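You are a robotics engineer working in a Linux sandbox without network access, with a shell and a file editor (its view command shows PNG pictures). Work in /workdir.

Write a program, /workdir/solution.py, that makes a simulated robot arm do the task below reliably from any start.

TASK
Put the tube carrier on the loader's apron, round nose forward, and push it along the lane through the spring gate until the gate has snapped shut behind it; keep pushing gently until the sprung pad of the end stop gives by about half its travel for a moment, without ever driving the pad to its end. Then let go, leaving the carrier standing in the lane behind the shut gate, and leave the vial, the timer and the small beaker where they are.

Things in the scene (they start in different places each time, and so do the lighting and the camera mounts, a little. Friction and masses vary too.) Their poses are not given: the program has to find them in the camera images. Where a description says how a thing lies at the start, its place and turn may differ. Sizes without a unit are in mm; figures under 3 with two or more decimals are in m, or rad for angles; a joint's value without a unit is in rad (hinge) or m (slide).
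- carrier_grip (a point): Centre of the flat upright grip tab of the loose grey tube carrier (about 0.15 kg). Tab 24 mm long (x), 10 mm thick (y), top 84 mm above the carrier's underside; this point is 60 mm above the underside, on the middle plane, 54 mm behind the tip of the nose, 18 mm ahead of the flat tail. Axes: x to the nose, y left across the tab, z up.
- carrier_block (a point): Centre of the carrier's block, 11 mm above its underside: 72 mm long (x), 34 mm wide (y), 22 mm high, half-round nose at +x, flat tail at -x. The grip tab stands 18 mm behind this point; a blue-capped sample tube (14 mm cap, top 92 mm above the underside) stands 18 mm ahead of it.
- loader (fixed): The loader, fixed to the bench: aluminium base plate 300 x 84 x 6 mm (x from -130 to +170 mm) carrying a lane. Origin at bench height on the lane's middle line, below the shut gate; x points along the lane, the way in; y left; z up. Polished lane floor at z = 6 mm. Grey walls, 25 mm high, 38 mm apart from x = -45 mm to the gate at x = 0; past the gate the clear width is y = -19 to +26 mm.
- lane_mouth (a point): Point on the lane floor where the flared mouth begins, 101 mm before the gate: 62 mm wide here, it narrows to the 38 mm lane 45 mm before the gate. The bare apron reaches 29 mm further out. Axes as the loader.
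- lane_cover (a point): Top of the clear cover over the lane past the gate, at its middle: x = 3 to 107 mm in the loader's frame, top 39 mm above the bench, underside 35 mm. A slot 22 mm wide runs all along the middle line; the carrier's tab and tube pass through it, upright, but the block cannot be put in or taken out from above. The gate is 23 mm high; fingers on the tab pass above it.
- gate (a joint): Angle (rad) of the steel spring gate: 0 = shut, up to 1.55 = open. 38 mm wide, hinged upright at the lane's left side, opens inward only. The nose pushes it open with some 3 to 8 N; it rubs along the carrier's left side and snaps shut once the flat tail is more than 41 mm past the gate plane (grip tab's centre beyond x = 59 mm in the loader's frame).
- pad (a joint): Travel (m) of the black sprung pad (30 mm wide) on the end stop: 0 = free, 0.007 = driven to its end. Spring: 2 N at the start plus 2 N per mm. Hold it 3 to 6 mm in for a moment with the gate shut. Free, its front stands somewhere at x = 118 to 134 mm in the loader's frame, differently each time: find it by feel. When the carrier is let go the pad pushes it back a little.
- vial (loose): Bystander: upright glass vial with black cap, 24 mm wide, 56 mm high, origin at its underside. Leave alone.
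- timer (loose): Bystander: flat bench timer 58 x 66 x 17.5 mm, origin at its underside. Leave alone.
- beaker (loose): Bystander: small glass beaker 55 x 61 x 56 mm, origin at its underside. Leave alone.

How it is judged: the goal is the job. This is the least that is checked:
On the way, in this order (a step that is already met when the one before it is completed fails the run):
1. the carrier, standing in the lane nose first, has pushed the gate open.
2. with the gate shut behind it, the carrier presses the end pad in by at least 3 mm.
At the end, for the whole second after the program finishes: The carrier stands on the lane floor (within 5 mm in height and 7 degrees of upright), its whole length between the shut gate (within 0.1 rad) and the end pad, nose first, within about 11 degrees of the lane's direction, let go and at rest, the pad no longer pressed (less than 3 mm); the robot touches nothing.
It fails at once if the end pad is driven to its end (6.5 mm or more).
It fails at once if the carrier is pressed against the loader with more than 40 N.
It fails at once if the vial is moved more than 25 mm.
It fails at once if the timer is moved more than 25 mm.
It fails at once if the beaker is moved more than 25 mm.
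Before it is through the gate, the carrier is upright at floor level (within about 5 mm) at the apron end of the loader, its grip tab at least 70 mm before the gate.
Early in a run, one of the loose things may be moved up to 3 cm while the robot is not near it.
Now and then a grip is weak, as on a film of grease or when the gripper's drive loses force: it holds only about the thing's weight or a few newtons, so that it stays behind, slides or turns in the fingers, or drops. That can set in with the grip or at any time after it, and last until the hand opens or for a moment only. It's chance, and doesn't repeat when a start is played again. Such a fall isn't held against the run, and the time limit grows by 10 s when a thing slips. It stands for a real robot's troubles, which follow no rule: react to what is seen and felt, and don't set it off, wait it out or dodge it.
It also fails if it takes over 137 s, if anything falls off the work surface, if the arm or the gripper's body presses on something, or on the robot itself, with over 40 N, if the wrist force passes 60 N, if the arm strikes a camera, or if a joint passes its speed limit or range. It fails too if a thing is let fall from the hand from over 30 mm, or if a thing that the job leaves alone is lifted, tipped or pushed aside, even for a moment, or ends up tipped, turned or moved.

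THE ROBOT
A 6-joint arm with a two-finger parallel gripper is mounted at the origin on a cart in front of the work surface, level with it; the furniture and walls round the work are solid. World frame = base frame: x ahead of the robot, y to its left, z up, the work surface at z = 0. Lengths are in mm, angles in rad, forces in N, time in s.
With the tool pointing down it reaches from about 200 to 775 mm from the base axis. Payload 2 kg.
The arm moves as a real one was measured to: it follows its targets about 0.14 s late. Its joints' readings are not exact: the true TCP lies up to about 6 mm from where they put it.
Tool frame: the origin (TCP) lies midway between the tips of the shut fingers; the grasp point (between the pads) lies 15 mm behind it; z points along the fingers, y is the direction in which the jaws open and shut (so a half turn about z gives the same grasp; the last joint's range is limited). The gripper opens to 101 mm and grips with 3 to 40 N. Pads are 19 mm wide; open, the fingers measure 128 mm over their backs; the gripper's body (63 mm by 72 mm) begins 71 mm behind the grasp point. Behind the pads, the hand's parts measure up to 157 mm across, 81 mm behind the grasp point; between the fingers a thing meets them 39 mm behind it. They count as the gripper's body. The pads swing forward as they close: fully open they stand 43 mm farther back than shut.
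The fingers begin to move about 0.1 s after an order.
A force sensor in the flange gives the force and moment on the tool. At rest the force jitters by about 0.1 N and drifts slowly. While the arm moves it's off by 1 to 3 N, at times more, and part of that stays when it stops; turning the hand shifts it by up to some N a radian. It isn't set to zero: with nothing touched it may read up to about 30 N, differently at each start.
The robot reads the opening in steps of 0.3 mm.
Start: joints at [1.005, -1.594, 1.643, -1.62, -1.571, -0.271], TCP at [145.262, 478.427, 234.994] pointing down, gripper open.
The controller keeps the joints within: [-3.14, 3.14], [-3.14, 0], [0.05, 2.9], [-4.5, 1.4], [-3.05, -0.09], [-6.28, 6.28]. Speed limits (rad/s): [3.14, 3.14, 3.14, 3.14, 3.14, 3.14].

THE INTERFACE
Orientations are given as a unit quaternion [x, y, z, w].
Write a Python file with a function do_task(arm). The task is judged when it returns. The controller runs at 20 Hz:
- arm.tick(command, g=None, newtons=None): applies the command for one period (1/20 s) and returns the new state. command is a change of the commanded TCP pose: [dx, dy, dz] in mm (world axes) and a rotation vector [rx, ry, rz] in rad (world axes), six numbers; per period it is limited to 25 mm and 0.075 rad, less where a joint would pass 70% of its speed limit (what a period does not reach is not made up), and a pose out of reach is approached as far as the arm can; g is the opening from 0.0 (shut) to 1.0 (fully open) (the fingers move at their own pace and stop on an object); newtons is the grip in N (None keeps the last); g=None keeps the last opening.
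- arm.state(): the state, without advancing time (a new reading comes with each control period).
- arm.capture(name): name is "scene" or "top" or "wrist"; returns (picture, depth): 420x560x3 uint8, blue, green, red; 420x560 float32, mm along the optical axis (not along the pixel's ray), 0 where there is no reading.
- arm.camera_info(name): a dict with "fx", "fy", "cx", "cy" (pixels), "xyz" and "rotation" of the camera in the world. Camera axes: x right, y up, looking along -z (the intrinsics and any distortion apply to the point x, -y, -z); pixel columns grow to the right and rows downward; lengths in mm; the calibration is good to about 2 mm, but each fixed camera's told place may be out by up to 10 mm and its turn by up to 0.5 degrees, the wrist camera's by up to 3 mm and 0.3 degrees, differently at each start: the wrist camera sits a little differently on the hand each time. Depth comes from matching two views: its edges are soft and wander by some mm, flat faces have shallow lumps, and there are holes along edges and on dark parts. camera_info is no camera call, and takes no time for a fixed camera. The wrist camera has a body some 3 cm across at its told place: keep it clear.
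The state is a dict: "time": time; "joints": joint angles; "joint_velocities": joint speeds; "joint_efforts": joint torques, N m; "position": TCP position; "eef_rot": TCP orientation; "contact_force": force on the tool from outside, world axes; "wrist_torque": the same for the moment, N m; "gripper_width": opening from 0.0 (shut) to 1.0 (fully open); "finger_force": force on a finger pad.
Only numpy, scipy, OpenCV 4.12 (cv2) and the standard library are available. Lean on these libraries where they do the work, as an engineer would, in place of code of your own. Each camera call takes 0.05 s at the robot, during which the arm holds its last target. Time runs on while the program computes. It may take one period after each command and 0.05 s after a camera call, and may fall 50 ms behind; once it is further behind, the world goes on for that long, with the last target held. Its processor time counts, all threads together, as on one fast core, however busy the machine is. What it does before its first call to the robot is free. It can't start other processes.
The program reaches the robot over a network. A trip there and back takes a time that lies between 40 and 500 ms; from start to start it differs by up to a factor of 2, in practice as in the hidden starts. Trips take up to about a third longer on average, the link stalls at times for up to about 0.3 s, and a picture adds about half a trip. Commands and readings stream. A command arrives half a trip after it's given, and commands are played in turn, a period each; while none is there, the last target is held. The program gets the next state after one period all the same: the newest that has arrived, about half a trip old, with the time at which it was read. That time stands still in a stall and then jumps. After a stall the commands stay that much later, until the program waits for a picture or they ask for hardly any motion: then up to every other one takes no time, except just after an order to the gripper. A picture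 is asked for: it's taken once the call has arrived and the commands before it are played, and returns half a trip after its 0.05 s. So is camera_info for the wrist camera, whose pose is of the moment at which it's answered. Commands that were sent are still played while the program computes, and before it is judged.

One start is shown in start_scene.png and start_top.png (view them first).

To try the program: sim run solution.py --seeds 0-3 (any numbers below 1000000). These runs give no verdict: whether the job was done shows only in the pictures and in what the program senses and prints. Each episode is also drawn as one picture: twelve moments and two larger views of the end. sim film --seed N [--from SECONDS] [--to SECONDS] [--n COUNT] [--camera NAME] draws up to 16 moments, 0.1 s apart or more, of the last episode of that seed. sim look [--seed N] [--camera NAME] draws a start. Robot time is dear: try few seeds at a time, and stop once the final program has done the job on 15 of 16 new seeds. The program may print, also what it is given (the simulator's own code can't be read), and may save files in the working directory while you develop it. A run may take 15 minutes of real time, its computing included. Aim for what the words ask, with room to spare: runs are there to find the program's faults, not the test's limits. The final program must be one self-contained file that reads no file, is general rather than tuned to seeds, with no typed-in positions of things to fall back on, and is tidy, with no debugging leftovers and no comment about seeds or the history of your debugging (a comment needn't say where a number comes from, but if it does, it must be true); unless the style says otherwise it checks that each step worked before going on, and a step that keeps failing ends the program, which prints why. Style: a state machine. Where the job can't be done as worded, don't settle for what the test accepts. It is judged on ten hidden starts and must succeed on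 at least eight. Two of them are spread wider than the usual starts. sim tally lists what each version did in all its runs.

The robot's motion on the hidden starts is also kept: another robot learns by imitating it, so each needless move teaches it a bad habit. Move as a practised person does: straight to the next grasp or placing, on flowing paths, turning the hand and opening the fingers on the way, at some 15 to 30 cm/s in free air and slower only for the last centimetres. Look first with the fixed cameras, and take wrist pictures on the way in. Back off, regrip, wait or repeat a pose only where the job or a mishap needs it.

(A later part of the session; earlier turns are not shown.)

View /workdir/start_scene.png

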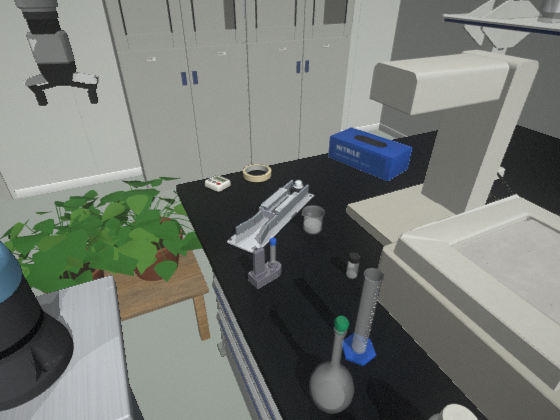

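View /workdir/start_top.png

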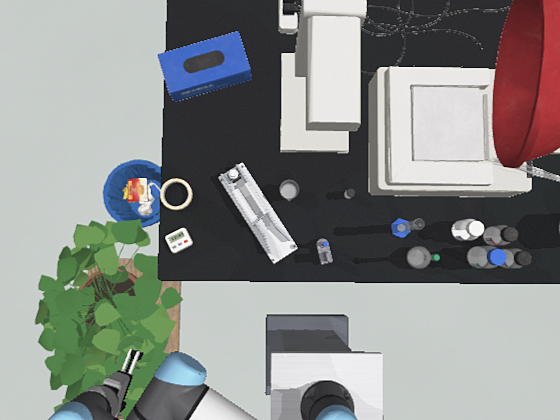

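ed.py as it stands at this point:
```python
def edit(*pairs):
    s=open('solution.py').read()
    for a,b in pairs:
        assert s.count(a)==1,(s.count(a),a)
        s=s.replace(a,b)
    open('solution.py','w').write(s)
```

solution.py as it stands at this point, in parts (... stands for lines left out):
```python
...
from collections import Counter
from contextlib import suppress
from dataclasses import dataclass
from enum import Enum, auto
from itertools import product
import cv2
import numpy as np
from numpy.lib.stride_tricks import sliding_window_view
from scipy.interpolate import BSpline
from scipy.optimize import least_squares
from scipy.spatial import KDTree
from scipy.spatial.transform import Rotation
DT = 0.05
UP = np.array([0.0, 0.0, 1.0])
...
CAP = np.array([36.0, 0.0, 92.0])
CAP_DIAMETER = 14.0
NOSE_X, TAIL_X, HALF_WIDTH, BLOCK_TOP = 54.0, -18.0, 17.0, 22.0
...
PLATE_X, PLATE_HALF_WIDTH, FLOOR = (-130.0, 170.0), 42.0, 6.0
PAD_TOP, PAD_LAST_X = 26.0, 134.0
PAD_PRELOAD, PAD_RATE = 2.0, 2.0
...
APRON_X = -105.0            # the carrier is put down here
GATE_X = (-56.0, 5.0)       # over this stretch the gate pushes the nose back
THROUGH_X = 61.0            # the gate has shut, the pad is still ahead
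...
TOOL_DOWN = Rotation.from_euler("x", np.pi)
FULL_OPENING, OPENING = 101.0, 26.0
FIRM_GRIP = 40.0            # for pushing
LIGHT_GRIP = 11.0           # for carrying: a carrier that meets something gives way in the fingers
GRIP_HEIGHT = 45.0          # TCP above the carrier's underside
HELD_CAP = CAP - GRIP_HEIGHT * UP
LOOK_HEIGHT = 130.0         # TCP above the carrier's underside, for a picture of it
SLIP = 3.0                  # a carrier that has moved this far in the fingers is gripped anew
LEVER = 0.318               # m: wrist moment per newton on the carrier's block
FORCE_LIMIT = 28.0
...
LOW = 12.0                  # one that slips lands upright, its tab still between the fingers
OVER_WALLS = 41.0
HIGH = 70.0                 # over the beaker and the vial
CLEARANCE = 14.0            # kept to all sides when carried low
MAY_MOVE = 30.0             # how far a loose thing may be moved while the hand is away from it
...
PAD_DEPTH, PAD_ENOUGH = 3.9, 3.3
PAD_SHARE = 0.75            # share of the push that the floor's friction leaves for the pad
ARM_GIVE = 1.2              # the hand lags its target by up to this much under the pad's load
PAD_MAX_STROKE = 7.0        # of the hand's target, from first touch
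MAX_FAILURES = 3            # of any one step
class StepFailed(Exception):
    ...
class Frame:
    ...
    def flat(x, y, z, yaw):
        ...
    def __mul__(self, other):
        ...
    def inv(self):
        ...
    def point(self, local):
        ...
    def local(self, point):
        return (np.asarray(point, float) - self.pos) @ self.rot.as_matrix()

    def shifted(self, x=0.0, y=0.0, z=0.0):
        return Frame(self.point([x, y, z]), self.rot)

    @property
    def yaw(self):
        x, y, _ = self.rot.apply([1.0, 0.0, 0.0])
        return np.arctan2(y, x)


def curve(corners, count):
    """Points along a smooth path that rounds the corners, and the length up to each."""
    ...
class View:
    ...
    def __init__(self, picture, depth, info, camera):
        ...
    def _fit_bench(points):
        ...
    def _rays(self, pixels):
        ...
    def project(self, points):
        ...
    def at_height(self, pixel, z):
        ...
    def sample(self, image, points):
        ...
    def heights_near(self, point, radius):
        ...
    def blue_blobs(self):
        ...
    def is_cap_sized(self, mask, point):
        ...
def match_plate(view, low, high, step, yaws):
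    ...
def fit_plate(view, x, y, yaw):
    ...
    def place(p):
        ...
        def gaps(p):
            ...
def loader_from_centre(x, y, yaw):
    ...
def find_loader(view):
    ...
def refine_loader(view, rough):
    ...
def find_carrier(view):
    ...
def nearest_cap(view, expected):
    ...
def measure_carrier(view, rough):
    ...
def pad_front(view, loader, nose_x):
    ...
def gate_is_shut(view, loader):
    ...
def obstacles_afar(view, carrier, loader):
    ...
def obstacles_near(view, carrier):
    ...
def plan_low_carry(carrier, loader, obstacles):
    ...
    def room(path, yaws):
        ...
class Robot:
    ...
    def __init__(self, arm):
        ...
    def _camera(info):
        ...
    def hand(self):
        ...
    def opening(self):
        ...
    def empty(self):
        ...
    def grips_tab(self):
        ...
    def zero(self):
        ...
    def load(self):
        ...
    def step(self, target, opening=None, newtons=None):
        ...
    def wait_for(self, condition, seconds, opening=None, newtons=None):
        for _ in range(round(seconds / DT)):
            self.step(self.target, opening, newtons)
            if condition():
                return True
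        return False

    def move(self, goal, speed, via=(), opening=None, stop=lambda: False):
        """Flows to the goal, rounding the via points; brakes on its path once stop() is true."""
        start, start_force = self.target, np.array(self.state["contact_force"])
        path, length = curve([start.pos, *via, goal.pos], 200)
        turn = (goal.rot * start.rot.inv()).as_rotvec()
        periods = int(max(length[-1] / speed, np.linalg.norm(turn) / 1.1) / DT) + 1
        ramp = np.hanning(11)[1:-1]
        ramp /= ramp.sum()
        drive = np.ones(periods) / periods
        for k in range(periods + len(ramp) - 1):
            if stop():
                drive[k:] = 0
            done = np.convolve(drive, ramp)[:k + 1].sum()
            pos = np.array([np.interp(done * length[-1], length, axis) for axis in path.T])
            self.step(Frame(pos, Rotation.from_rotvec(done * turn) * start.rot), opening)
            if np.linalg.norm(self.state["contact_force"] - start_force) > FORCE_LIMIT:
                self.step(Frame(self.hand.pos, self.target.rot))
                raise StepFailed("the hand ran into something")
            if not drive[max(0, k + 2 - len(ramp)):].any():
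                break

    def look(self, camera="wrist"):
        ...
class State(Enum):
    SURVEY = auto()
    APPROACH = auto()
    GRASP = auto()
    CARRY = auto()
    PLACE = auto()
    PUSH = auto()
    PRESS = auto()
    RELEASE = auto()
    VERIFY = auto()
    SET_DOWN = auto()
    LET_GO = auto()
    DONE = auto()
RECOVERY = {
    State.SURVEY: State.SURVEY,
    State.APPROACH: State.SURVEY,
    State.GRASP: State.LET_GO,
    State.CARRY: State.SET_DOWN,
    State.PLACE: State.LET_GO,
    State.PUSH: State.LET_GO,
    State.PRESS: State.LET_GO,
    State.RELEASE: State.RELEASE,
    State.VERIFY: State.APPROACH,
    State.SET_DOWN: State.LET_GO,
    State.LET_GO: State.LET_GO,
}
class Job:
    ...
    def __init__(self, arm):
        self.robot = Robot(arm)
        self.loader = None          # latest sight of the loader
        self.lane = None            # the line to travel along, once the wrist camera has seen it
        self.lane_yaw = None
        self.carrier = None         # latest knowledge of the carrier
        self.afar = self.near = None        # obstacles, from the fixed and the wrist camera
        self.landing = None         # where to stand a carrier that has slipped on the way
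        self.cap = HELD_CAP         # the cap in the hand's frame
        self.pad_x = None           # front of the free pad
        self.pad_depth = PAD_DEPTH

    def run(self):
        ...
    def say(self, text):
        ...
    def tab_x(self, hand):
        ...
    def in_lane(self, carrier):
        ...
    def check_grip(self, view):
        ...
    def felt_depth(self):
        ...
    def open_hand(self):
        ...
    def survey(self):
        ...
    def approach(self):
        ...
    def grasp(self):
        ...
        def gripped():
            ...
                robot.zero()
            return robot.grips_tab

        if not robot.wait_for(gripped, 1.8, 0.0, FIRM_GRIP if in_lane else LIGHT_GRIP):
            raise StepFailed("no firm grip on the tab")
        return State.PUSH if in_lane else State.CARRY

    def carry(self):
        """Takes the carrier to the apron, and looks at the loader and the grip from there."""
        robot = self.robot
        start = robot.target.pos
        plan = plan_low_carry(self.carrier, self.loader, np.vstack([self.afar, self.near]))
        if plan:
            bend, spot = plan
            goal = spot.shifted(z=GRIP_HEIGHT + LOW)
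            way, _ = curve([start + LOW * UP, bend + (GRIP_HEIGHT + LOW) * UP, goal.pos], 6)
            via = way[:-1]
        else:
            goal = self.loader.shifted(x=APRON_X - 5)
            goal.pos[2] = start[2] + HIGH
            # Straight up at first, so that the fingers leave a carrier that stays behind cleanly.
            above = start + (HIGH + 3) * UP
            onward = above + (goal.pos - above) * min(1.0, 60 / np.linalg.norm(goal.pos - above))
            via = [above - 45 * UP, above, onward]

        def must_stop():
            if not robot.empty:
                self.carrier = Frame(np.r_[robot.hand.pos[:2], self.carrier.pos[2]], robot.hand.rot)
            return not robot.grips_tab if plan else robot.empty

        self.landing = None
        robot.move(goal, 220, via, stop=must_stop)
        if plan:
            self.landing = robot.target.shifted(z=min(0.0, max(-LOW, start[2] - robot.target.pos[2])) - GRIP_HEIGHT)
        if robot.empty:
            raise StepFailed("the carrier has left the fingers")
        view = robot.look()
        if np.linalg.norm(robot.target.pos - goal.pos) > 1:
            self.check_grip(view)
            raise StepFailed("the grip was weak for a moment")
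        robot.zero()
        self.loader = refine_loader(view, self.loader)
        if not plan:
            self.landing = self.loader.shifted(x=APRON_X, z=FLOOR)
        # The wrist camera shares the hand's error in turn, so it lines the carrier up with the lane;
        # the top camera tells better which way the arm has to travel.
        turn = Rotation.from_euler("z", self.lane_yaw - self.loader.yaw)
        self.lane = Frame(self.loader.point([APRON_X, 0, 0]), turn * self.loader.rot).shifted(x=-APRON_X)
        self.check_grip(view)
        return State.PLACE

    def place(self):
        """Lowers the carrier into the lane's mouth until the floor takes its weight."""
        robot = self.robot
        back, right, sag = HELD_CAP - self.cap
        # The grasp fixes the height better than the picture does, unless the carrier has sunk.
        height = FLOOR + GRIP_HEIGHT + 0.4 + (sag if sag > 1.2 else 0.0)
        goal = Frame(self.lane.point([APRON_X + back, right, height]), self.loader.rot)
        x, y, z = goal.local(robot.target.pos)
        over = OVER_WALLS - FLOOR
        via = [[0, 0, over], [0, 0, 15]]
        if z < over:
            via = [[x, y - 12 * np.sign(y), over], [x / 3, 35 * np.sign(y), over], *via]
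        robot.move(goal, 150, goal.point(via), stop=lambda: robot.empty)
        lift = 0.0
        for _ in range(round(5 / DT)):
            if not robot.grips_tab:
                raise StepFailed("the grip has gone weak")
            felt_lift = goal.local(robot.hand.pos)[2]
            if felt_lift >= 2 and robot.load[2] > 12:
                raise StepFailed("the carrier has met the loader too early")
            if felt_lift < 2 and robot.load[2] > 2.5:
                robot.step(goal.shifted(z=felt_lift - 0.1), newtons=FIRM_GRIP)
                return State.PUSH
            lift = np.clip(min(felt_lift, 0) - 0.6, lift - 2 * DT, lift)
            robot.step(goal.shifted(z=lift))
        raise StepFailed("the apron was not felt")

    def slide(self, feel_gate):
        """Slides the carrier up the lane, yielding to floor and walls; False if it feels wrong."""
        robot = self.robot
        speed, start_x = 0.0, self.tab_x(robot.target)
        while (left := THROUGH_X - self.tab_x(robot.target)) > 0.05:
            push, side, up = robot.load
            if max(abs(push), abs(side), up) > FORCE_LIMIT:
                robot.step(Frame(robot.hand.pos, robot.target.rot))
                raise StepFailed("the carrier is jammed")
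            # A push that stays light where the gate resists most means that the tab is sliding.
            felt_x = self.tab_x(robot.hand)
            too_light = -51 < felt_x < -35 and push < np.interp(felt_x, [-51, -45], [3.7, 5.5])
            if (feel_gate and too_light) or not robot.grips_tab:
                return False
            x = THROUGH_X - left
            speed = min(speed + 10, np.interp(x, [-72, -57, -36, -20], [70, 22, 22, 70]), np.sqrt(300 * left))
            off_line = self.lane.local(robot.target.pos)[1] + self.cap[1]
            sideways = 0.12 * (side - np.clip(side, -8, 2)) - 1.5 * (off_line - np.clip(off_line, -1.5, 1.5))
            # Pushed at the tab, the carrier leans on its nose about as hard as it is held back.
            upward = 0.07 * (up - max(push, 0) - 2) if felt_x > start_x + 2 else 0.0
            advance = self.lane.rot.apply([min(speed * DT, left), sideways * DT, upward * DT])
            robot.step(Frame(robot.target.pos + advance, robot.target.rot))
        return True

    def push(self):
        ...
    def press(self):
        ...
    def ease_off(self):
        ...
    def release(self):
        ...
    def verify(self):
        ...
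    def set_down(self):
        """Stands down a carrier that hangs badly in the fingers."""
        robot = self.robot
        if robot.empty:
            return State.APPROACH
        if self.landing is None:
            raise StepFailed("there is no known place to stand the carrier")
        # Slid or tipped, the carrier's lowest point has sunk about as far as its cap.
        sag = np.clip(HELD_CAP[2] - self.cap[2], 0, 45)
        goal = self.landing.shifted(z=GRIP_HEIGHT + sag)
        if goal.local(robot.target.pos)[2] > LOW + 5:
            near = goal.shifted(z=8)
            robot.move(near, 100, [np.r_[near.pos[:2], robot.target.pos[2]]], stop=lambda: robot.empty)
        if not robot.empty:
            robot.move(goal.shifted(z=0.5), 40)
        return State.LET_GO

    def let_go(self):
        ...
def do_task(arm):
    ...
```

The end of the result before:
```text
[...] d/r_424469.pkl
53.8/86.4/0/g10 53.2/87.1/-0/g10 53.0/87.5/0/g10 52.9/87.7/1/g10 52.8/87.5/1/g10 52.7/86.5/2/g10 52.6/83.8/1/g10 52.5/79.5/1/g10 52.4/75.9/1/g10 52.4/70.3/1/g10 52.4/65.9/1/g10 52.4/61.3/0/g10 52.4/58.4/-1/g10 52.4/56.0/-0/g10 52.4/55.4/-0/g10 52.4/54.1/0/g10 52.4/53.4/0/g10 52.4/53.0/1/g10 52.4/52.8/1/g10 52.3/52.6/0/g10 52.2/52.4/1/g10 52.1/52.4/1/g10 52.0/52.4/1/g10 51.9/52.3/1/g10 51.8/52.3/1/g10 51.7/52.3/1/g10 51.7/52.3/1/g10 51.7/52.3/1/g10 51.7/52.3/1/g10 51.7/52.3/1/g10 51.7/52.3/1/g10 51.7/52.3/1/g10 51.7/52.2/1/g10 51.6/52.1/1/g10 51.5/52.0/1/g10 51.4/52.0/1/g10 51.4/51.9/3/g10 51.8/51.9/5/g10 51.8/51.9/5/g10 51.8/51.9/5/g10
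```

```bash
cd /workdir; cat > caps.py <<'E'
from solution import *
import pickle,sys
def tcp(s): return Frame(np.array(s['position']),Rotation.from_quat(s['eef_rot'])*TOOL_DOWN)
for fn in sys.argv[1:]:
    D=pickle.load(open(fn,'rb'));i=D['info']['wrist'];mount=tcp(D['s0']).inv()*Robot._camera(i);caps=[]
    for p in D['pics'][2:]:
        if p[0]=='wrist' and .07<p[3]['gripper_width']<.13:
            v=View(*p[1:3],i,tcp(p[3])*mount);h=v.to_robot.inv()*tcp(p[3]);caps.append(h.local(nearest_cap(v,h.point([36,0,47]))).round(1).tolist())
    print(fn,caps)
    T=[t for t in D['ticks'] if t['tag']=='carry'][:45];print('   ',' '.join('%.0f'%t['finger_force'] for t in T))
E
python3 caps.py $(grep -o 'd/r_.*pkl' last2.txt);python3 plot.py d/r_427537.pkl
```

View /workdir/d/o.png

```text
d/r_398761.pkl [[36.2, 1.5, 47.5], [37.2, 1.5, 46.4], [37.2, 1.5, 46.3]]
    13 13 13 13 13 13 13 13 13 12 12 12 12 12 12 12 12 12 12 12 12 12 12 12 12 12 12 12 12 12 12 12
d/r_422608.pkl [[36.3, 1.4, 46.6], [36.3, 1.4, 46.3], [36.4, 1.4, 46.2]]
    11 11 11 11 11 11 11 11 11 11 11 11 11 11 11 11 11 11 11 11 11 11 11 11 11 11 11 11 11 11 11 11 11 11 11 11 11 11 11 11 11 11 11 11
d/r_399859.pkl [[36.7, 0.6, 47.2], [36.7, 0.6, 47.1], [36.8, 0.6, 46.8]]
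    15 15 15 15 15 15 15 15 15 15 15 14 14 14 14 14 14 14 14 14 14 14 14 14 14 14 14 14 14 14 14
d/r_427537.pkl [[37.7, 0.8, 41.5], [36.4, 0.7, 46.5], [36.6, 0.9, 46.1], [36.7, 0.9, 46.1]]
    13 13 13 13 13 13 13 13 13 13 13 12 12 12 12 12 12 12 12 12 12 12 12 12 12 12 11 12 12 12 12 12 12 12 12 12 12 11 11 11
d/r_410553.pkl [[36.5, 0.8, 47.2], [36.5, 0.9, 47.0], [36.4, 0.8, 46.8]]
    13 13 13 13 13 13 13 13 13 13 13 13 13 13 13 13 13 13 13 13 13 13 13 13
d/r_424469.pkl [[35.7, 3.1, 47.7], [35.7, 3.1, 47.4], [35.8, 3.1, 47.2]]
    10 10 10 10 10 10 10 10 10 10 10 10 10 10 10 10 10 10
```

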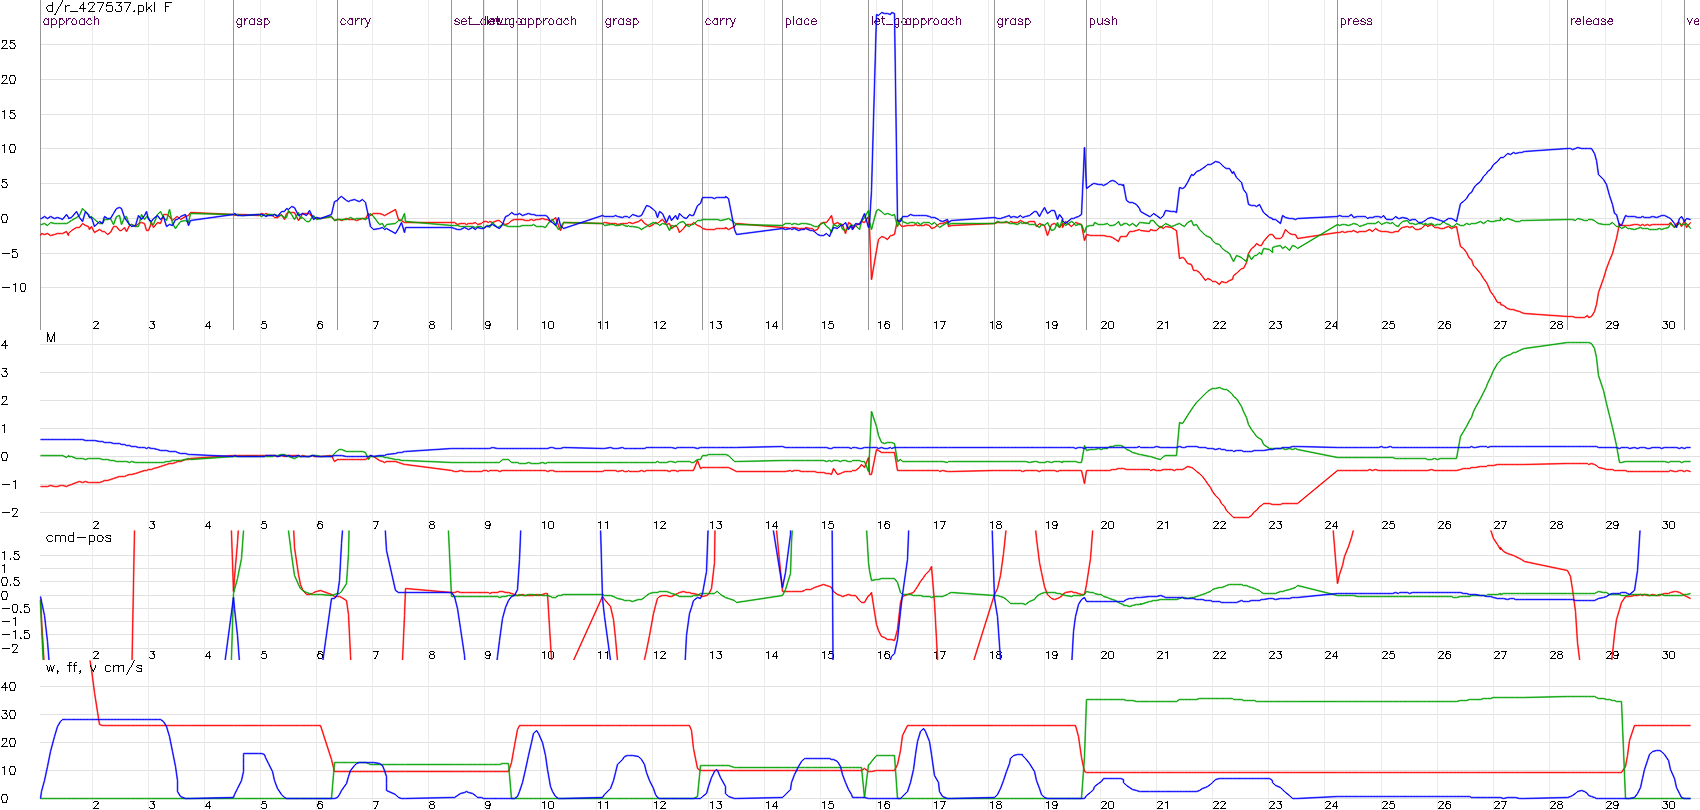

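```bash
cd /workdir; python3 - <<'E'
from ed import edit
s=open('solution.py').read()
def between(a,b): i=s.index(a); return s[i:s.index(b,i)]
edit(('''                self.step(Frame(self.hand.pos, self.target.rot))
''','''                self.flinch()
'''),('''                robot.step(Frame(robot.hand.pos, robot.target.rot))
''','''                robot.flinch()
'''),
('''    def move(self''','''    def flinch(self):
        """Takes the target back to where the hand last was."""
        periods = int(np.linalg.norm(self.hand.pos - self.target.pos) / 12) + 1
        for pos in np.linspace(self.target.pos, self.hand.pos, periods + 1)[1:]:
            self.step(Frame(pos, self.target.rot))

    def move(self'''),
("GRIP_HEIGHT + 0.4 + (sag","GRIP_HEIGHT + 0.1 + (sag"),("robot.load[2] > 2.5","robot.load[2] > 2.0"),("min(felt_lift, 0) - 0.6","min(felt_lift, 0) - 0.7"),
(between("    def carry(self):","        # The wrist camera shares"),'''    def carry(self):
        """Takes the carrier to the apron, and looks at the loader and the grip from there."""
        robot = self.robot
        start, picked_at = robot.target.pos, self.carrier
        low_way = plan_low_carry(picked_at, self.loader, np.vstack([self.afar, self.near]))
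        if low_way:
            bend, spot = low_way
            goal = spot.shifted(z=GRIP_HEIGHT + LOW)
            via = curve([start + LOW * UP, bend + (GRIP_HEIGHT + LOW) * UP, goal.pos], 6)[0][:-1]
        else:
            goal = self.loader.shifted(x=APRON_X - 5)
            goal.pos[2] = start[2] + HIGH
            # Straight up at first, so that the fingers leave a carrier that stays behind cleanly.
            above = start + (HIGH + 3) * UP
            onward = above + (goal.pos - above) * min(1.0, 60 / np.linalg.norm(goal.pos - above))
            via = [above - 45 * UP, above, onward]

        def must_stop():
            if not robot.empty:
                self.carrier = picked_at.below(robot.hand)
            return not robot.grips_tab if low_way else robot.empty

        self.landing = None if low_way else picked_at
        robot.move(goal, 220, via, stop=must_stop)
        if robot.empty:
            raise StepFailed("the carrier has left the fingers")
        view = robot.look()
        if np.linalg.norm(robot.target.pos - goal.pos) > 1:
            self.check_grip(view)
            raise StepFailed("the grip was weak for a moment")
        robot.zero()
        self.loader = refine_loader(view, self.loader)
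        if not low_way:
            self.landing = self.loader.shifted(x=APRON_X, z=FLOOR)
'''),
('''        if self.landing is None:
            raise StepFailed("there is no known place to stand the carrier")
''','''        landing = self.landing or self.carrier.below(robot.target)
'''),("goal = self.landing.shifted","goal = landing.shifted"),
("# where to stand a carrier that has slipped on the way","# where to stand a carrier that has slipped; None: where it is"),
('''    @property
    def yaw(self):''','''    def below(self, other):
        """The other frame, dropped onto this one's ground plane."""
        return other.shifted(z=-self.local(other.pos)[2])

    @property
    def yaw(self):'''),
)
E
cat solution.py; awk 'length>120' solution.py
```

```text
"""Puts the tube carrier on the loader, pushes it through the gate, presses the end pad and lets go.

Lengths are in mm, forces in N.  Every frame has x forward (the carrier's nose, the way into the
lane) and z up; so has the hand's frame, whose origin is the TCP and whose +x side bears the camera.
"""
from collections import Counter
from contextlib import suppress
from dataclasses import dataclass
from enum import Enum, auto
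from itertools import product

import cv2
import numpy as np
from numpy.lib.stride_tricks import sliding_window_view
from scipy.interpolate import BSpline
from scipy.optimize import least_squares
from scipy.spatial import KDTree
from scipy.spatial.transform import Rotation

DT = 0.05
UP = np.array([0.0, 0.0, 1.0])

# Carrier, in a frame on its underside below the middle of the tab.
CAP = np.array([36.0, 0.0, 92.0])
CAP_DIAMETER = 14.0
NOSE_X, TAIL_X, HALF_WIDTH, BLOCK_TOP = 54.0, -18.0, 17.0, 22.0

# Loader, in its own frame.
PLATE_X, PLATE_HALF_WIDTH, FLOOR = (-130.0, 170.0), 42.0, 6.0
PAD_TOP, PAD_LAST_X = 26.0, 134.0
PAD_PRELOAD, PAD_RATE = 2.0, 2.0

# Places of the tab along the lane.
APRON_X = -105.0            # the carrier is put down here
GATE_X = (-56.0, 5.0)       # over this stretch the gate pushes the nose back
THROUGH_X = 61.0            # the gate has shut, the pad is still ahead

# Hand.
TOOL_DOWN = Rotation.from_euler("x", np.pi)
FULL_OPENING, OPENING = 101.0, 26.0
FIRM_GRIP = 40.0            # for pushing
LIGHT_GRIP = 11.0           # for carrying: a carrier that meets something gives way in the fingers
GRIP_HEIGHT = 45.0          # TCP above the carrier's underside
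HELD_CAP = CAP - GRIP_HEIGHT * UP
LOOK_HEIGHT = 130.0         # TCP above the carrier's underside, for a picture of it
SLIP = 3.0                  # a carrier that has moved this far in the fingers is gripped anew
LEVER = 0.318               # m: wrist moment per newton on the carrier's block
FORCE_LIMIT = 28.0

# Heights of the carried carrier's underside above the bench.
LOW = 12.0                  # one that slips lands upright, its tab still between the fingers
OVER_WALLS = 41.0
HIGH = 70.0                 # over the beaker and the vial
CLEARANCE = 14.0            # kept to all sides when carried low
MAY_MOVE = 30.0             # how far a loose thing may be moved while the hand is away from it

# Pressing the pad.
PAD_DEPTH, PAD_ENOUGH = 3.9, 3.3
PAD_SHARE = 0.75            # share of the push that the floor's friction leaves for the pad
ARM_GIVE = 1.2              # the hand lags its target by up to this much under the pad's load
PAD_MAX_STROKE = 7.0        # of the hand's target, from first touch

MAX_FAILURES = 3            # of any one step


class StepFailed(Exception):
    """A step did not do what it should have."""


# ---------------------------------------------------------------- geometry

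@dataclass
class Frame:
    pos: np.ndarray
    rot: Rotation

    @staticmethod
    def flat(x, y, z, yaw):
        return Frame(np.array([x, y, z], float), Rotation.from_euler("z", yaw))

    def __mul__(self, other):
        return Frame(self.point(other.pos), self.rot * other.rot)

    def inv(self):
        return Frame(-self.rot.inv().apply(self.pos), self.rot.inv())

    def point(self, local):
        return self.pos + np.asarray(local, float) @ self.rot.as_matrix().T

    def local(self, point):
        return (np.asarray(point, float) - self.pos) @ self.rot.as_matrix()

    def shifted(self, x=0.0, y=0.0, z=0.0):
        return Frame(self.point([x, y, z]), self.rot)

    def below(self, other):
        """The other frame, dropped onto this one's ground plane."""
        return other.shifted(z=-self.local(other.pos)[2])

    @property
    def yaw(self):
        x, y, _ = self.rot.apply([1.0, 0.0, 0.0])
        return np.arctan2(y, x)


def curve(corners, count):
    """Points along a smooth path that rounds the corners, and the length up to each."""
    degree = min(2, len(corners) - 1)
    knots = np.r_[[0] * degree, np.linspace(0, 1, len(corners) - degree + 1), [1] * degree]
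    path = BSpline(knots, np.array(corners), degree)(np.linspace(0, 1, count))
    return path, np.r_[0, np.cumsum(np.linalg.norm(np.diff(path, axis=0), axis=1))]


# -------------------------------------------------------------- perception

class View:
    """A picture with its points, in a frame levelled so that the bench is z = 0."""

    def __init__(self, picture, depth, info, camera):
        self.focal = np.array([info["fx"], -info["fy"]])
        self.centre = np.array([info["cx"], info["cy"]])
        self.picture = picture
        self.valid = depth > 0
        rows, cols = np.indices(depth.shape)
        in_camera = self._rays(np.dstack([cols, rows])) * depth[..., None]
        sample = self.valid[::5, ::5]
        normal, offset, on_bench = self._fit_bench(camera.point(in_camera[::5, ::5][sample]))
        tilt = Rotation.align_vectors([UP], [normal])[0]
        self.camera = Frame(np.r_[camera.pos[:2], camera.pos @ normal - offset], tilt * camera.rot)
        self.to_robot = camera * self.camera.inv()
        self.points = self.camera.point(in_camera)
        self.value = picture.max(axis=2).astype(np.float32)
        bench_value = np.median(self.value[::5, ::5][sample][on_bench])
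        # -1 on the black bench, +1 on anything clearly brighter.
        self.bright = np.clip((self.value - bench_value - 45) / 25, -1, 1)
        # 1 where neither the hand nor anything else that is tall blocks the view.
        tall = (self.valid & (self.points[..., 2] > 55)).astype(np.uint8)
        self.clear = 1 - cv2.dilate(tall, np.ones((7, 7))).astype(np.float32)

    @staticmethod
    def _fit_bench(points):
        near = np.abs(points[:, 2]) < 30
        if near.sum() < 200:
            raise StepFailed("the bench is not in view")
        design = np.c_[points[:, :2], np.ones(len(points))]
        plane = np.array([0.0, 0.0, np.median(points[near, 2])])
        for band in (10.0, 6.0, 4.0, 3.0):
            on_bench = np.abs(design @ plane - points[:, 2]) < band
            plane = np.linalg.lstsq(design[on_bench], points[on_bench, 2], rcond=None)[0]
        normal = np.array([-plane[0], -plane[1], 1.0])
        length = np.linalg.norm(normal)
        return normal / length, plane[2] / length, on_bench

    def _rays(self, pixels):
        xy = (np.asarray(pixels, float) - self.centre) / self.focal
        return np.concatenate([xy, -np.ones_like(xy[..., :1])], axis=-1)

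    def project(self, points):
        p = self.camera.local(points)
        return p[..., :2] / -p[..., 2:] * self.focal + self.centre

    def at_height(self, pixel, z):
        ray = self.camera.rot.apply(self._rays(pixel))
        return self.camera.pos + ray * (z - self.camera.pos[2]) / ray[2]

    def sample(self, image, points):
        """Values of an image at a 2-D array of points in space; 0 outside the picture."""
        return cv2.remap(image, self.project(points).astype(np.float32), None, cv2.INTER_LINEAR)

    def heights_near(self, point, radius):
        points = self.points[self.valid]
        return points[np.hypot(*(points[:, :2] - point[:2]).T) < radius, 2]

    def blue_blobs(self):
        """Yields (centre pixel, mask) of each roundish blue blob."""
        # A difference of channels outlasts shadow and glare better than saturation does.
        blue = self.picture[..., 0].astype(int) - self.picture[..., 1:].max(axis=2) > 27
        count, labels, stats, centroids = cv2.connectedComponentsWithStats(blue.astype(np.uint8))
        for k in range(1, count):
            width, height, area = stats[k, 2:]
            if area >= 8 and max(width, height) <= 2 * min(width, height):
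                yield centroids[k], labels == k

    def is_cap_sized(self, mask, point):
        diameter = np.sqrt(4 * mask.sum() / np.pi) * -self.camera.local(point)[2] / self.focal[0]
        return 0.7 < diameter / CAP_DIAMETER < 1.6


def match_plate(view, low, high, step, yaws):
    """Best (x, y, yaw) of the bright base plate's centre, searched in a view from above."""
    xs, ys = np.meshgrid(np.arange(low[0], high[0], step), np.arange(low[1], high[1], step))
    above = view.sample(view.bright * view.clear, np.dstack([xs, ys, np.full(xs.shape, FLOOR)]))
    half_length, rim = (PLATE_X[1] - PLATE_X[0]) / 2, 12.0
    n = int((np.hypot(half_length, PLATE_HALF_WIDTH) + rim) / step) + 1
    u, v = np.meshgrid(*[np.arange(-n, n + 1) * step] * 2)
    best = (-np.inf,)
    for yaw in yaws:
        c, s = np.cos(yaw), np.sin(yaw)
        outside = np.maximum(np.abs(c * u + s * v) - half_length, np.abs(c * v - s * u) - PLATE_HALF_WIDTH)
        kernel = (-np.clip(outside / step, -1, 1) * (np.abs(outside) < rim)).astype(np.float32)
        _, score, _, (col, row) = cv2.minMaxLoc(cv2.matchTemplate(above, kernel, cv2.TM_CCORR))
        best = max(best, (score, xs[row + n, col + n], ys[row + n, col + n], yaw))
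    return best[1:]


def fit_plate(view, x, y, yaw):
    """Refines the loader's pose on the plate's outline; returns it and the length of edge that fits."""
    along = np.arange(PLATE_X[0] + 4, PLATE_X[1] - 3, 2.0)
    across = np.arange(4 - PLATE_HALF_WIDTH, PLATE_HALF_WIDTH - 3, 2.0)
    outline = np.array([(a, s * PLATE_HALF_WIDTH, FLOOR, 0, s, 0) for s in (-1, 1) for a in along]
                       + [(e, a, FLOOR, np.sign(e), 0, 0) for e in PLATE_X for a in across])
    edge, outward = outline[:, :3], outline[:, 3:]
    pose = np.array([x, y, yaw])

    def place(p):
        return Frame.flat(p[0], p[1], 0, p[2])

    # Where a side face of the plate shows, the outline is that face's lower edge.
    edge[np.sum((place(pose).local(view.camera.pos) - edge) * outward, axis=1) > 0, 2] = 0
    for reach in (7.0, 3.0):
        offsets = np.linspace(-reach, reach, 41)
        probes = place(pose).point(edge[:, None] + outward[:, None] * offsets[:, None])
        profile = view.sample(view.value, probes)
        drop = np.clip(-np.diff(profile, axis=1), 0, None) ** 2
        found = (view.sample(view.clear, probes).min(axis=1) > 0.99) & (profile[:, 0] > 1.6 * profile[:, -1])
        if found.sum() < 20:
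            raise StepFailed("the loader's outline is not in view")
        shift = drop[found] @ (offsets[1:] + offsets[:-1]) / 2 / drop[found].sum(axis=1)
        target = place(pose).point(edge[found] + outward[found] * shift[:, None])

        def gaps(p):
            return np.sum((place(p).local(target) - edge[found]) * outward[found], axis=1)

        pose = least_squares(gaps, pose, loss="cauchy", f_scale=0.7, x_scale=[1, 1, 0.01]).x
    fits = outward[found][np.abs(gaps(pose)) < 2.0]
    sides, ends = 2 * np.abs(fits[:, [1, 0]]).sum(axis=0)
    if sides < 120 or ends < 12:
        raise StepFailed("the loader's outline does not fit the picture")
    return place(pose)


def loader_from_centre(x, y, yaw):
    return Frame.flat(x, y, 0, yaw).shifted(x=-np.mean(PLATE_X))


def find_loader(view):
    """Searches the whole reach of the arm for the loader."""
    x, y, yaw = match_plate(view, (40, -800), (980, 800), 6.0, np.radians(np.arange(0, 180, 3)))
    both_ways = [loader_from_centre(x, y, yaw), loader_from_centre(x, y, yaw + np.pi)]
    # The end stop stands high where the apron, at the other end, is flat.
    loader = max(both_ways, key=lambda f: view.heights_near(f.point([145, 0, 0]), 14).mean())
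    return fit_plate(view, *loader.pos[:2], loader.yaw)


def refine_loader(view, rough):
    """The loader's frame for the robot, from a wrist picture."""
    rough = view.to_robot.inv() * rough
    centre = rough.point([np.mean(PLATE_X), 0, 0])[:2]
    loader = loader_from_centre(*match_plate(view, centre - 205, centre + 205, 3.0,
                                             rough.yaw + np.radians([-2, -1, 0, 1, 2])))
    return view.to_robot * fit_plate(view, *loader.pos[:2], loader.yaw)


def find_carrier(view):
    """Rough pose of the carrier from afar: a blue cap above a bright block on the dark bench."""
    x, y = (g.ravel() for g in np.meshgrid(np.arange(-30.0, 67, 3), np.arange(-27.0, 28, 3)))
    radius = np.hypot(np.clip(x - (NOSE_X - HALF_WIDTH), 0, None), y)
    outside = np.maximum(radius - HALF_WIDTH, TAIL_X - x)
    inner, ring = outside < -1, (outside > 2) & (outside < 9)
    weight = (inner / inner.sum() - ring / ring.sum()) / 2
    yaws = np.radians(np.arange(-180, 180, 4))
    block = np.c_[x, y, np.full(len(x), BLOCK_TOP)] - CAP
    turned = block @ Rotation.from_euler("z", yaws).as_matrix().transpose(0, 2, 1)
    best_score, best = 0.35, None
    for pixel, mask in view.blue_blobs():
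        cap = view.at_height(pixel, CAP[2])
        if not (view.is_cap_sized(mask, cap) and 200 < np.hypot(*cap[:2]) < 800):
            continue
        scores = view.sample(view.bright, cap + turned) @ weight
        if scores.max() > best_score:
            best_score, best = scores.max(), Frame.flat(*cap, yaws[scores.argmax()]).shifted(*-CAP)
    if best is None:
        raise StepFailed("no upright carrier in view")
    return best


def nearest_cap(view, expected):
    """Centre of the top of the tube's cap in a wrist picture, in the view's frame."""
    caps = []
    for pixel, mask in view.blue_blobs():
        middle = (cv2.erode(mask.astype(np.uint8), np.ones((5, 5))) > 0) & view.valid
        if middle.any():
            cap = view.at_height(pixel, np.median(view.points[middle, 2]))
            if view.is_cap_sized(mask, cap) and np.linalg.norm(cap - expected) < 150:
                caps.append(cap)
    if not caps:
        raise StepFailed("the tube's cap is not in view")
    return min(caps, key=lambda cap: np.linalg.norm(cap - expected))


def measure_carrier(view, rough):
    """The carrier's frame for the robot, from the tops of its cap and tab in a wrist picture."""
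    cap = nearest_cap(view, view.to_robot.local(rough.point(CAP)))
    if cap[2] < CAP[2] - 12:
        raise StepFailed("the carrier has fallen over")
    rel = view.points[view.valid] - cap
    rel = rel[(np.abs(np.hypot(rel[:, 0], rel[:, 1]) - CAP[0]) < 16) & (np.abs(rel[:, 2] + 8) < 16)]
    if len(rel) < 100:
        raise StepFailed("the carrier's tab is not in view")
    x, y, _ = -np.median(rel[rel[:, 2] > np.percentile(rel[:, 2], 90) - 4], axis=0)
    return view.to_robot * Frame.flat(*cap, np.arctan2(y, x)).shifted(*-CAP)


def pad_front(view, loader, nose_x):
    """Where along the lane the black pad begins, seen on both sides of the round nose."""
    x, y = np.meshgrid(np.arange(min(nose_x, PAD_LAST_X) - 4, PAD_LAST_X + 13, 0.1), [-13.5, -13, 13, 13.5])
    probes = (view.to_robot.inv() * loader).point(np.dstack([x, y, np.full(x.shape, PAD_TOP)]))
    # The strongest step from light to a dark that lasts for some millimetres on both sides.
    windows = sliding_window_view(view.sample(view.value, probes).max(axis=0) + 1, 41)
    return x[0, 5 + np.argmax(windows[:, 0] / windows[:, 10:].max(axis=1))]


def gate_is_shut(view, loader):
    """Whether the gate stands across the middle of the lane."""
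< truncated lines 325-497 >
...  SURVEY = auto()
    APPROACH = auto()
    GRASP = auto()
    CARRY = auto()
    PLACE = auto()
    PUSH = auto()
    PRESS = auto()
    RELEASE = auto()
    VERIFY = auto()
    SET_DOWN = auto()
    LET_GO = auto()
    DONE = auto()


# Where to go on from when a step fails.
RECOVERY = {
    State.SURVEY: State.SURVEY,
    State.APPROACH: State.SURVEY,
    State.GRASP: State.LET_GO,
    State.CARRY: State.SET_DOWN,
    State.PLACE: State.LET_GO,
    State.PUSH: State.LET_GO,
    State.PRESS: State.LET_GO,
    State.RELEASE: State.RELEASE,
    State.VERIFY: State.APPROACH,
    State.SET_DOWN: State.LET_GO,
    State.LET_GO: State.LET_GO,
}


class Job:
    """One method for each state; it returns the next state or raises StepFailed."""

    def __init__(self, arm):
        self.robot = Robot(arm)
        self.loader = None          # latest sight of the loader
        self.lane = None            # the line to travel along, once the wrist camera has seen it
        self.lane_yaw = None
        self.carrier = None         # latest knowledge of the carrier
        self.afar = self.near = None        # obstacles, from the fixed and the wrist camera
        self.landing = None         # where to stand a carrier that has slipped; None: where it is
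        self.cap = HELD_CAP         # the cap in the hand's frame
        self.pad_x = None           # front of the free pad
        self.pad_depth = PAD_DEPTH

    def run(self):
        state, failures = State.SURVEY, Counter()
        while state is not State.DONE:
            try:
                state = getattr(self, state.name.lower())()
            except StepFailed as failure:
                failures[state] += 1
                self.say(f"{state.name} failed: {failure}")
                if failures[state] > MAX_FAILURES:
                    self.say(f"giving up, {state.name} keeps failing")
                    if state in (State.PUSH, State.PRESS):
                        with suppress(StepFailed):
                            self.release()
                    return
                state = RECOVERY[state]

    def say(self, text):
        print(f"[{self.robot.state['time']:5.1f} s] {text}")

    def tab_x(self, hand):
        """Place of the held tab along the lane."""
        return self.lane.local(hand.pos)[0] + self.cap[0] - CAP[0]

    def in_lane(self, carrier):
        if self.lane is None:
            return False
        on_lane = self.lane.inv() * carrier
        x, y, z = on_lane.pos
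        return APRON_X - 15 < x < 100 and abs(y) < 6 and abs(z - FLOOR) < 3 and abs(on_lane.yaw) < 0.15

    def check_grip(self, view):
        """Finds the carrier in the hand, and fails if it has slipped there."""
        hand = view.to_robot.inv() * self.robot.hand
        self.cap = hand.local(nearest_cap(view, hand.point(self.cap)))
        back, _, down = HELD_CAP - self.cap
        if max(abs(back), abs(down)) > SLIP:
            raise StepFailed(f"the carrier has slipped {back:.0f} mm back and {down:.0f} mm down")
        if not self.robot.grips_tab:
            raise StepFailed("the grip has gone weak")

    def felt_depth(self):
        return max(0.0, (PAD_SHARE * self.robot.load[0] - PAD_PRELOAD) / PAD_RATE)

    def open_hand(self):
        robot = self.robot
        if not robot.wait_for(lambda: robot.opening > 16, 2.0, OPENING):
            raise StepFailed("the fingers do not open")

    def survey(self):
        """Finds the loader and the carrier with the fixed cameras."""
        view = self.robot.look("top")
        if self.loader is None:
            self.loader = find_loader(view)
            self.lane_yaw = self.loader.yaw
        try:
            self.carrier = find_carrier(view)
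        except StepFailed:
            self.carrier = find_carrier(self.robot.look("scene"))
        if self.afar is None:
            self.afar = obstacles_afar(view, self.carrier, self.loader)
        return State.APPROACH

    def approach(self):
        """Goes above the carrier and measures it with the wrist camera."""
        robot = self.robot
        goal = self.carrier.shifted(x=-5, z=LOOK_HEIGHT)
        rise = [np.r_[robot.target.pos[:2], goal.pos[2]]] * 2 if robot.target.pos[2] < 110 else []
        robot.move(goal, 280, rise, OPENING)
        view = robot.look()
        self.carrier = measure_carrier(view, self.carrier)
        self.near = obstacles_near(view, self.carrier)
        return State.GRASP

    def grasp(self):
        robot = self.robot
        in_lane = self.in_lane(self.carrier)
        # The sideways place of a held cap shows how far the camera sits off its told place.
        self.cap = HELD_CAP + [0, np.clip(self.cap[1], -4, 4), 0]
        goal = self.carrier.shifted(y=-self.cap[1], z=GRIP_HEIGHT)
        if in_lane:
            goal.rot = self.loader.rot
        robot.move(goal, 160, [goal.point([0, 0, 70]), goal.point([0, 0, 45])])

        def gripped():
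            if robot.opening > OPENING - 3:
                robot.zero()
            return robot.grips_tab

        if not robot.wait_for(gripped, 1.8, 0.0, FIRM_GRIP if in_lane else LIGHT_GRIP):
            raise StepFailed("no firm grip on the tab")
        return State.PUSH if in_lane else State.CARRY

    def carry(self):
        """Takes the carrier to the apron, and looks at the loader and the grip from there."""
        robot = self.robot
        start, picked_at = robot.target.pos, self.carrier
        low_way = plan_low_carry(picked_at, self.loader, np.vstack([self.afar, self.near]))
        if low_way:
            bend, spot = low_way
            goal = spot.shifted(z=GRIP_HEIGHT + LOW)
            via = curve([start + LOW * UP, bend + (GRIP_HEIGHT + LOW) * UP, goal.pos], 6)[0][:-1]
        else:
            goal = self.loader.shifted(x=APRON_X - 5)
            goal.pos[2] = start[2] + HIGH
            # Straight up at first, so that the fingers leave a carrier that stays behind cleanly.
            above = start + (HIGH + 3) * UP
            onward = above + (goal.pos - above) * min(1.0, 60 / np.linalg.norm(goal.pos - above))
            via = [above - 45 * UP, above, onward]

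        def must_stop():
            if not robot.empty:
                self.carrier = picked_at.below(robot.hand)
            return not robot.grips_tab if low_way else robot.empty

        self.landing = None if low_way else picked_at
        robot.move(goal, 220, via, stop=must_stop)
        if robot.empty:
            raise StepFailed("the carrier has left the fingers")
        view = robot.look()
        if np.linalg.norm(robot.target.pos - goal.pos) > 1:
            self.check_grip(view)
            raise StepFailed("the grip was weak for a moment")
        robot.zero()
        self.loader = refine_loader(view, self.loader)
        if not low_way:
            self.landing = self.loader.shifted(x=APRON_X, z=FLOOR)
        # The wrist camera shares the hand's error in turn, so it lines the carrier up with the lane;
        # the top camera tells better which way the arm has to travel.
        turn = Rotation.from_euler("z", self.lane_yaw - self.loader.yaw)
        self.lane = Frame(self.loader.point([APRON_X, 0, 0]), turn * self.loader.rot).shifted(x=-APRON_X)
        self.check_grip(view)
        return State.PLACE

    def place(self):
        """Lowers the carrier into the lane's mouth until the floor takes its weight."""
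        robot = self.robot
        back, right, sag = HELD_CAP - self.cap
        # The grasp fixes the height better than the picture does, unless the carrier has sunk.
        height = FLOOR + GRIP_HEIGHT + 0.1 + (sag if sag > 1.2 else 0.0)
        goal = Frame(self.lane.point([APRON_X + back, right, height]), self.loader.rot)
        x, y, z = goal.local(robot.target.pos)
        over = OVER_WALLS - FLOOR
        via = [[0, 0, over], [0, 0, 15]]
        if z < over:
            via = [[x, y - 12 * np.sign(y), over], [x / 3, 35 * np.sign(y), over], *via]
        robot.move(goal, 150, goal.point(via), stop=lambda: robot.empty)
        lift = 0.0
        for _ in range(round(5 / DT)):
            if not robot.grips_tab:
                raise StepFailed("the grip has gone weak")
            felt_lift = goal.local(robot.hand.pos)[2]
            if felt_lift >= 2 and robot.load[2] > 12:
                raise StepFailed("the carrier has met the loader too early")
            if felt_lift < 2 and robot.load[2] > 2.0:
                robot.step(goal.shifted(z=felt_lift - 0.1), newtons=FIRM_GRIP)
                return State.PUSH
            lift = np.clip(min(felt_lift, 0) - 0.7, lift - 2 * DT, lift)
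            robot.step(goal.shifted(z=lift))
        raise StepFailed("the apron was not felt")

    def slide(self, feel_gate):
        """Slides the carrier up the lane, yielding to floor and walls; False if it feels wrong."""
        robot = self.robot
        speed, start_x = 0.0, self.tab_x(robot.target)
        while (left := THROUGH_X - self.tab_x(robot.target)) > 0.05:
            push, side, up = robot.load
            if max(abs(push), abs(side), up) > FORCE_LIMIT:
                robot.flinch()
                raise StepFailed("the carrier is jammed")
            # A push that stays light where the gate resists most means that the tab is sliding.
            felt_x = self.tab_x(robot.hand)
            too_light = -51 < felt_x < -35 and push < np.interp(felt_x, [-51, -45], [3.7, 5.5])
            if (feel_gate and too_light) or not robot.grips_tab:
                return False
            x = THROUGH_X - left
            speed = min(speed + 10, np.interp(x, [-72, -57, -36, -20], [70, 22, 22, 70]), np.sqrt(300 * left))
            off_line = self.lane.local(robot.target.pos)[1] + self.cap[1]
            sideways = 0.12 * (side - np.clip(side, -8, 2)) - 1.5 * (off_line - np.clip(off_line, -1.5, 1.5))
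            # Pushed at the tab, the carrier leans on its nose about as hard as it is held back.
            upward = 0.07 * (up - max(push, 0) - 2) if felt_x > start_x + 2 else 0.0
            advance = self.lane.rot.apply([min(speed * DT, left), sideways * DT, upward * DT])
            robot.step(Frame(robot.target.pos + advance, robot.target.rot))
        return True

    def push(self):
        """Pushes the carrier through the gate; a picture decides whether the grip has held."""
        if not self.slide(feel_gate=True):
            self.check_grip(self.robot.look())
            if not self.slide(feel_gate=False):
                raise StepFailed("the grip has gone weak")
        view = self.robot.look()
        self.check_grip(view)
        loader = refine_loader(view, self.loader)
        self.pad_x = pad_front(view, loader, loader.local(self.robot.hand.point(self.cap))[0] + NOSE_X - CAP[0])
        self.pad_depth = PAD_DEPTH
        return State.PRESS

    def press(self):
        """Feels for the pad and presses it in.

        The readings come late, so the target never leads the last one by more than the pad has
        yet to give: the hand comes to rest at the right depth however late they are.
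        """
        robot = self.robot
        x = self.tab_x(robot.target)
        last_x, touched = self.pad_x - NOSE_X + PAD_MAX_STROKE + 3, False
        for _ in range(round(10 / DT)):
            felt_x = self.tab_x(robot.hand)
            depth = self.felt_depth()
            if depth > 0.5 and not touched:
                last_x, touched = felt_x - depth + PAD_MAX_STROKE, True
            if depth > self.pad_depth - 0.3 or x >= last_x - 0.01 or not robot.grips_tab:
                break
            advance = np.clip(min(felt_x + self.pad_depth - depth + ARM_GIVE, last_x) - x, 0, 7 * DT)
            robot.step(Frame(robot.target.pos + self.lane.rot.apply([advance, 0, 0]), robot.target.rot))
            x += advance
        view = robot.look()
        loader = refine_loader(view, self.loader)
        felt = self.felt_depth()
        seen = pad_front(view, loader, self.pad_x + 2) - self.pad_x
        self.say(f"pad pressed in: {felt:.1f} mm by feel, {seen:.1f} mm by sight")
        if min(felt, seen) >= PAD_ENOUGH:
            return State.RELEASE
        self.check_grip(view)
        if self.pad_depth > PAD_DEPTH:
            raise StepFailed("the pad has not given enough")
        self.pad_depth += 0.7
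        return State.PRESS

    def ease_off(self):
        """Backs out of the spring of the pad or the gate, which would fling a freed carrier."""
        robot = self.robot
        x = self.tab_x(robot.target)
        back = 0.0
        if GATE_X[0] < x < GATE_X[1]:
            back = x - GATE_X[0] + 2
        elif x > THROUGH_X and robot.load[0] > PAD_PRELOAD:
            back = min(robot.load[0] / PAD_RATE, PAD_MAX_STROKE)
        if back:
            robot.move(robot.target.shifted(x=-back), 50)

    def release(self):
        robot = self.robot
        self.ease_off()
        self.open_hand()
        self.carrier = robot.target.shifted(z=-GRIP_HEIGHT)
        robot.move(self.carrier.shifted(z=LOOK_HEIGHT), 180)
        return State.VERIFY

    def verify(self):
        view = self.robot.look()
        self.carrier = measure_carrier(view, self.carrier)
        loader = refine_loader(view, self.loader)
        on_lane = loader.inv() * self.carrier
        x, y, z = on_lane.pos
        if not (self.in_lane(self.carrier) and x + TAIL_X > 0 and x + NOSE_X < self.pad_x + 2):
            raise StepFailed("the carrier does not stand free between the gate and the pad")
        if not gate_is_shut(view, loader):
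            raise StepFailed("the gate is not shut")
        self.say(f"done: gate shut, nose {self.pad_x - x - NOSE_X:.1f} mm from the free pad, "
                 f"{y:.1f} mm and {np.degrees(on_lane.yaw):.1f} degrees off the lane's middle line")
        return State.DONE

    def set_down(self):
        """Stands down a carrier that hangs badly in the fingers."""
        robot = self.robot
        if robot.empty:
            return State.APPROACH
        landing = self.landing or self.carrier.below(robot.target)
        # Slid or tipped, the carrier's lowest point has sunk about as far as its cap.
        sag = np.clip(HELD_CAP[2] - self.cap[2], 0, 45)
        goal = landing.shifted(z=GRIP_HEIGHT + sag)
        if goal.local(robot.target.pos)[2] > LOW + 5:
            near = goal.shifted(z=8)
            robot.move(near, 100, [np.r_[near.pos[:2], robot.target.pos[2]]], stop=lambda: robot.empty)
        if not robot.empty:
            robot.move(goal.shifted(z=0.5), 40)
        return State.LET_GO

    def let_go(self):
        """Frees the carrier where it stands, to grip it anew."""
        robot = self.robot
        self.carrier = robot.target.shifted(x=self.cap[0] - CAP[0], z=-GRIP_HEIGHT)
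        if self.in_lane(self.carrier):
            self.ease_off()
            self.carrier = robot.target.shifted(x=self.cap[0] - CAP[0], z=-GRIP_HEIGHT)
        self.open_hand()
        return State.APPROACH


def do_task(arm):
    Job(arm).run()
```

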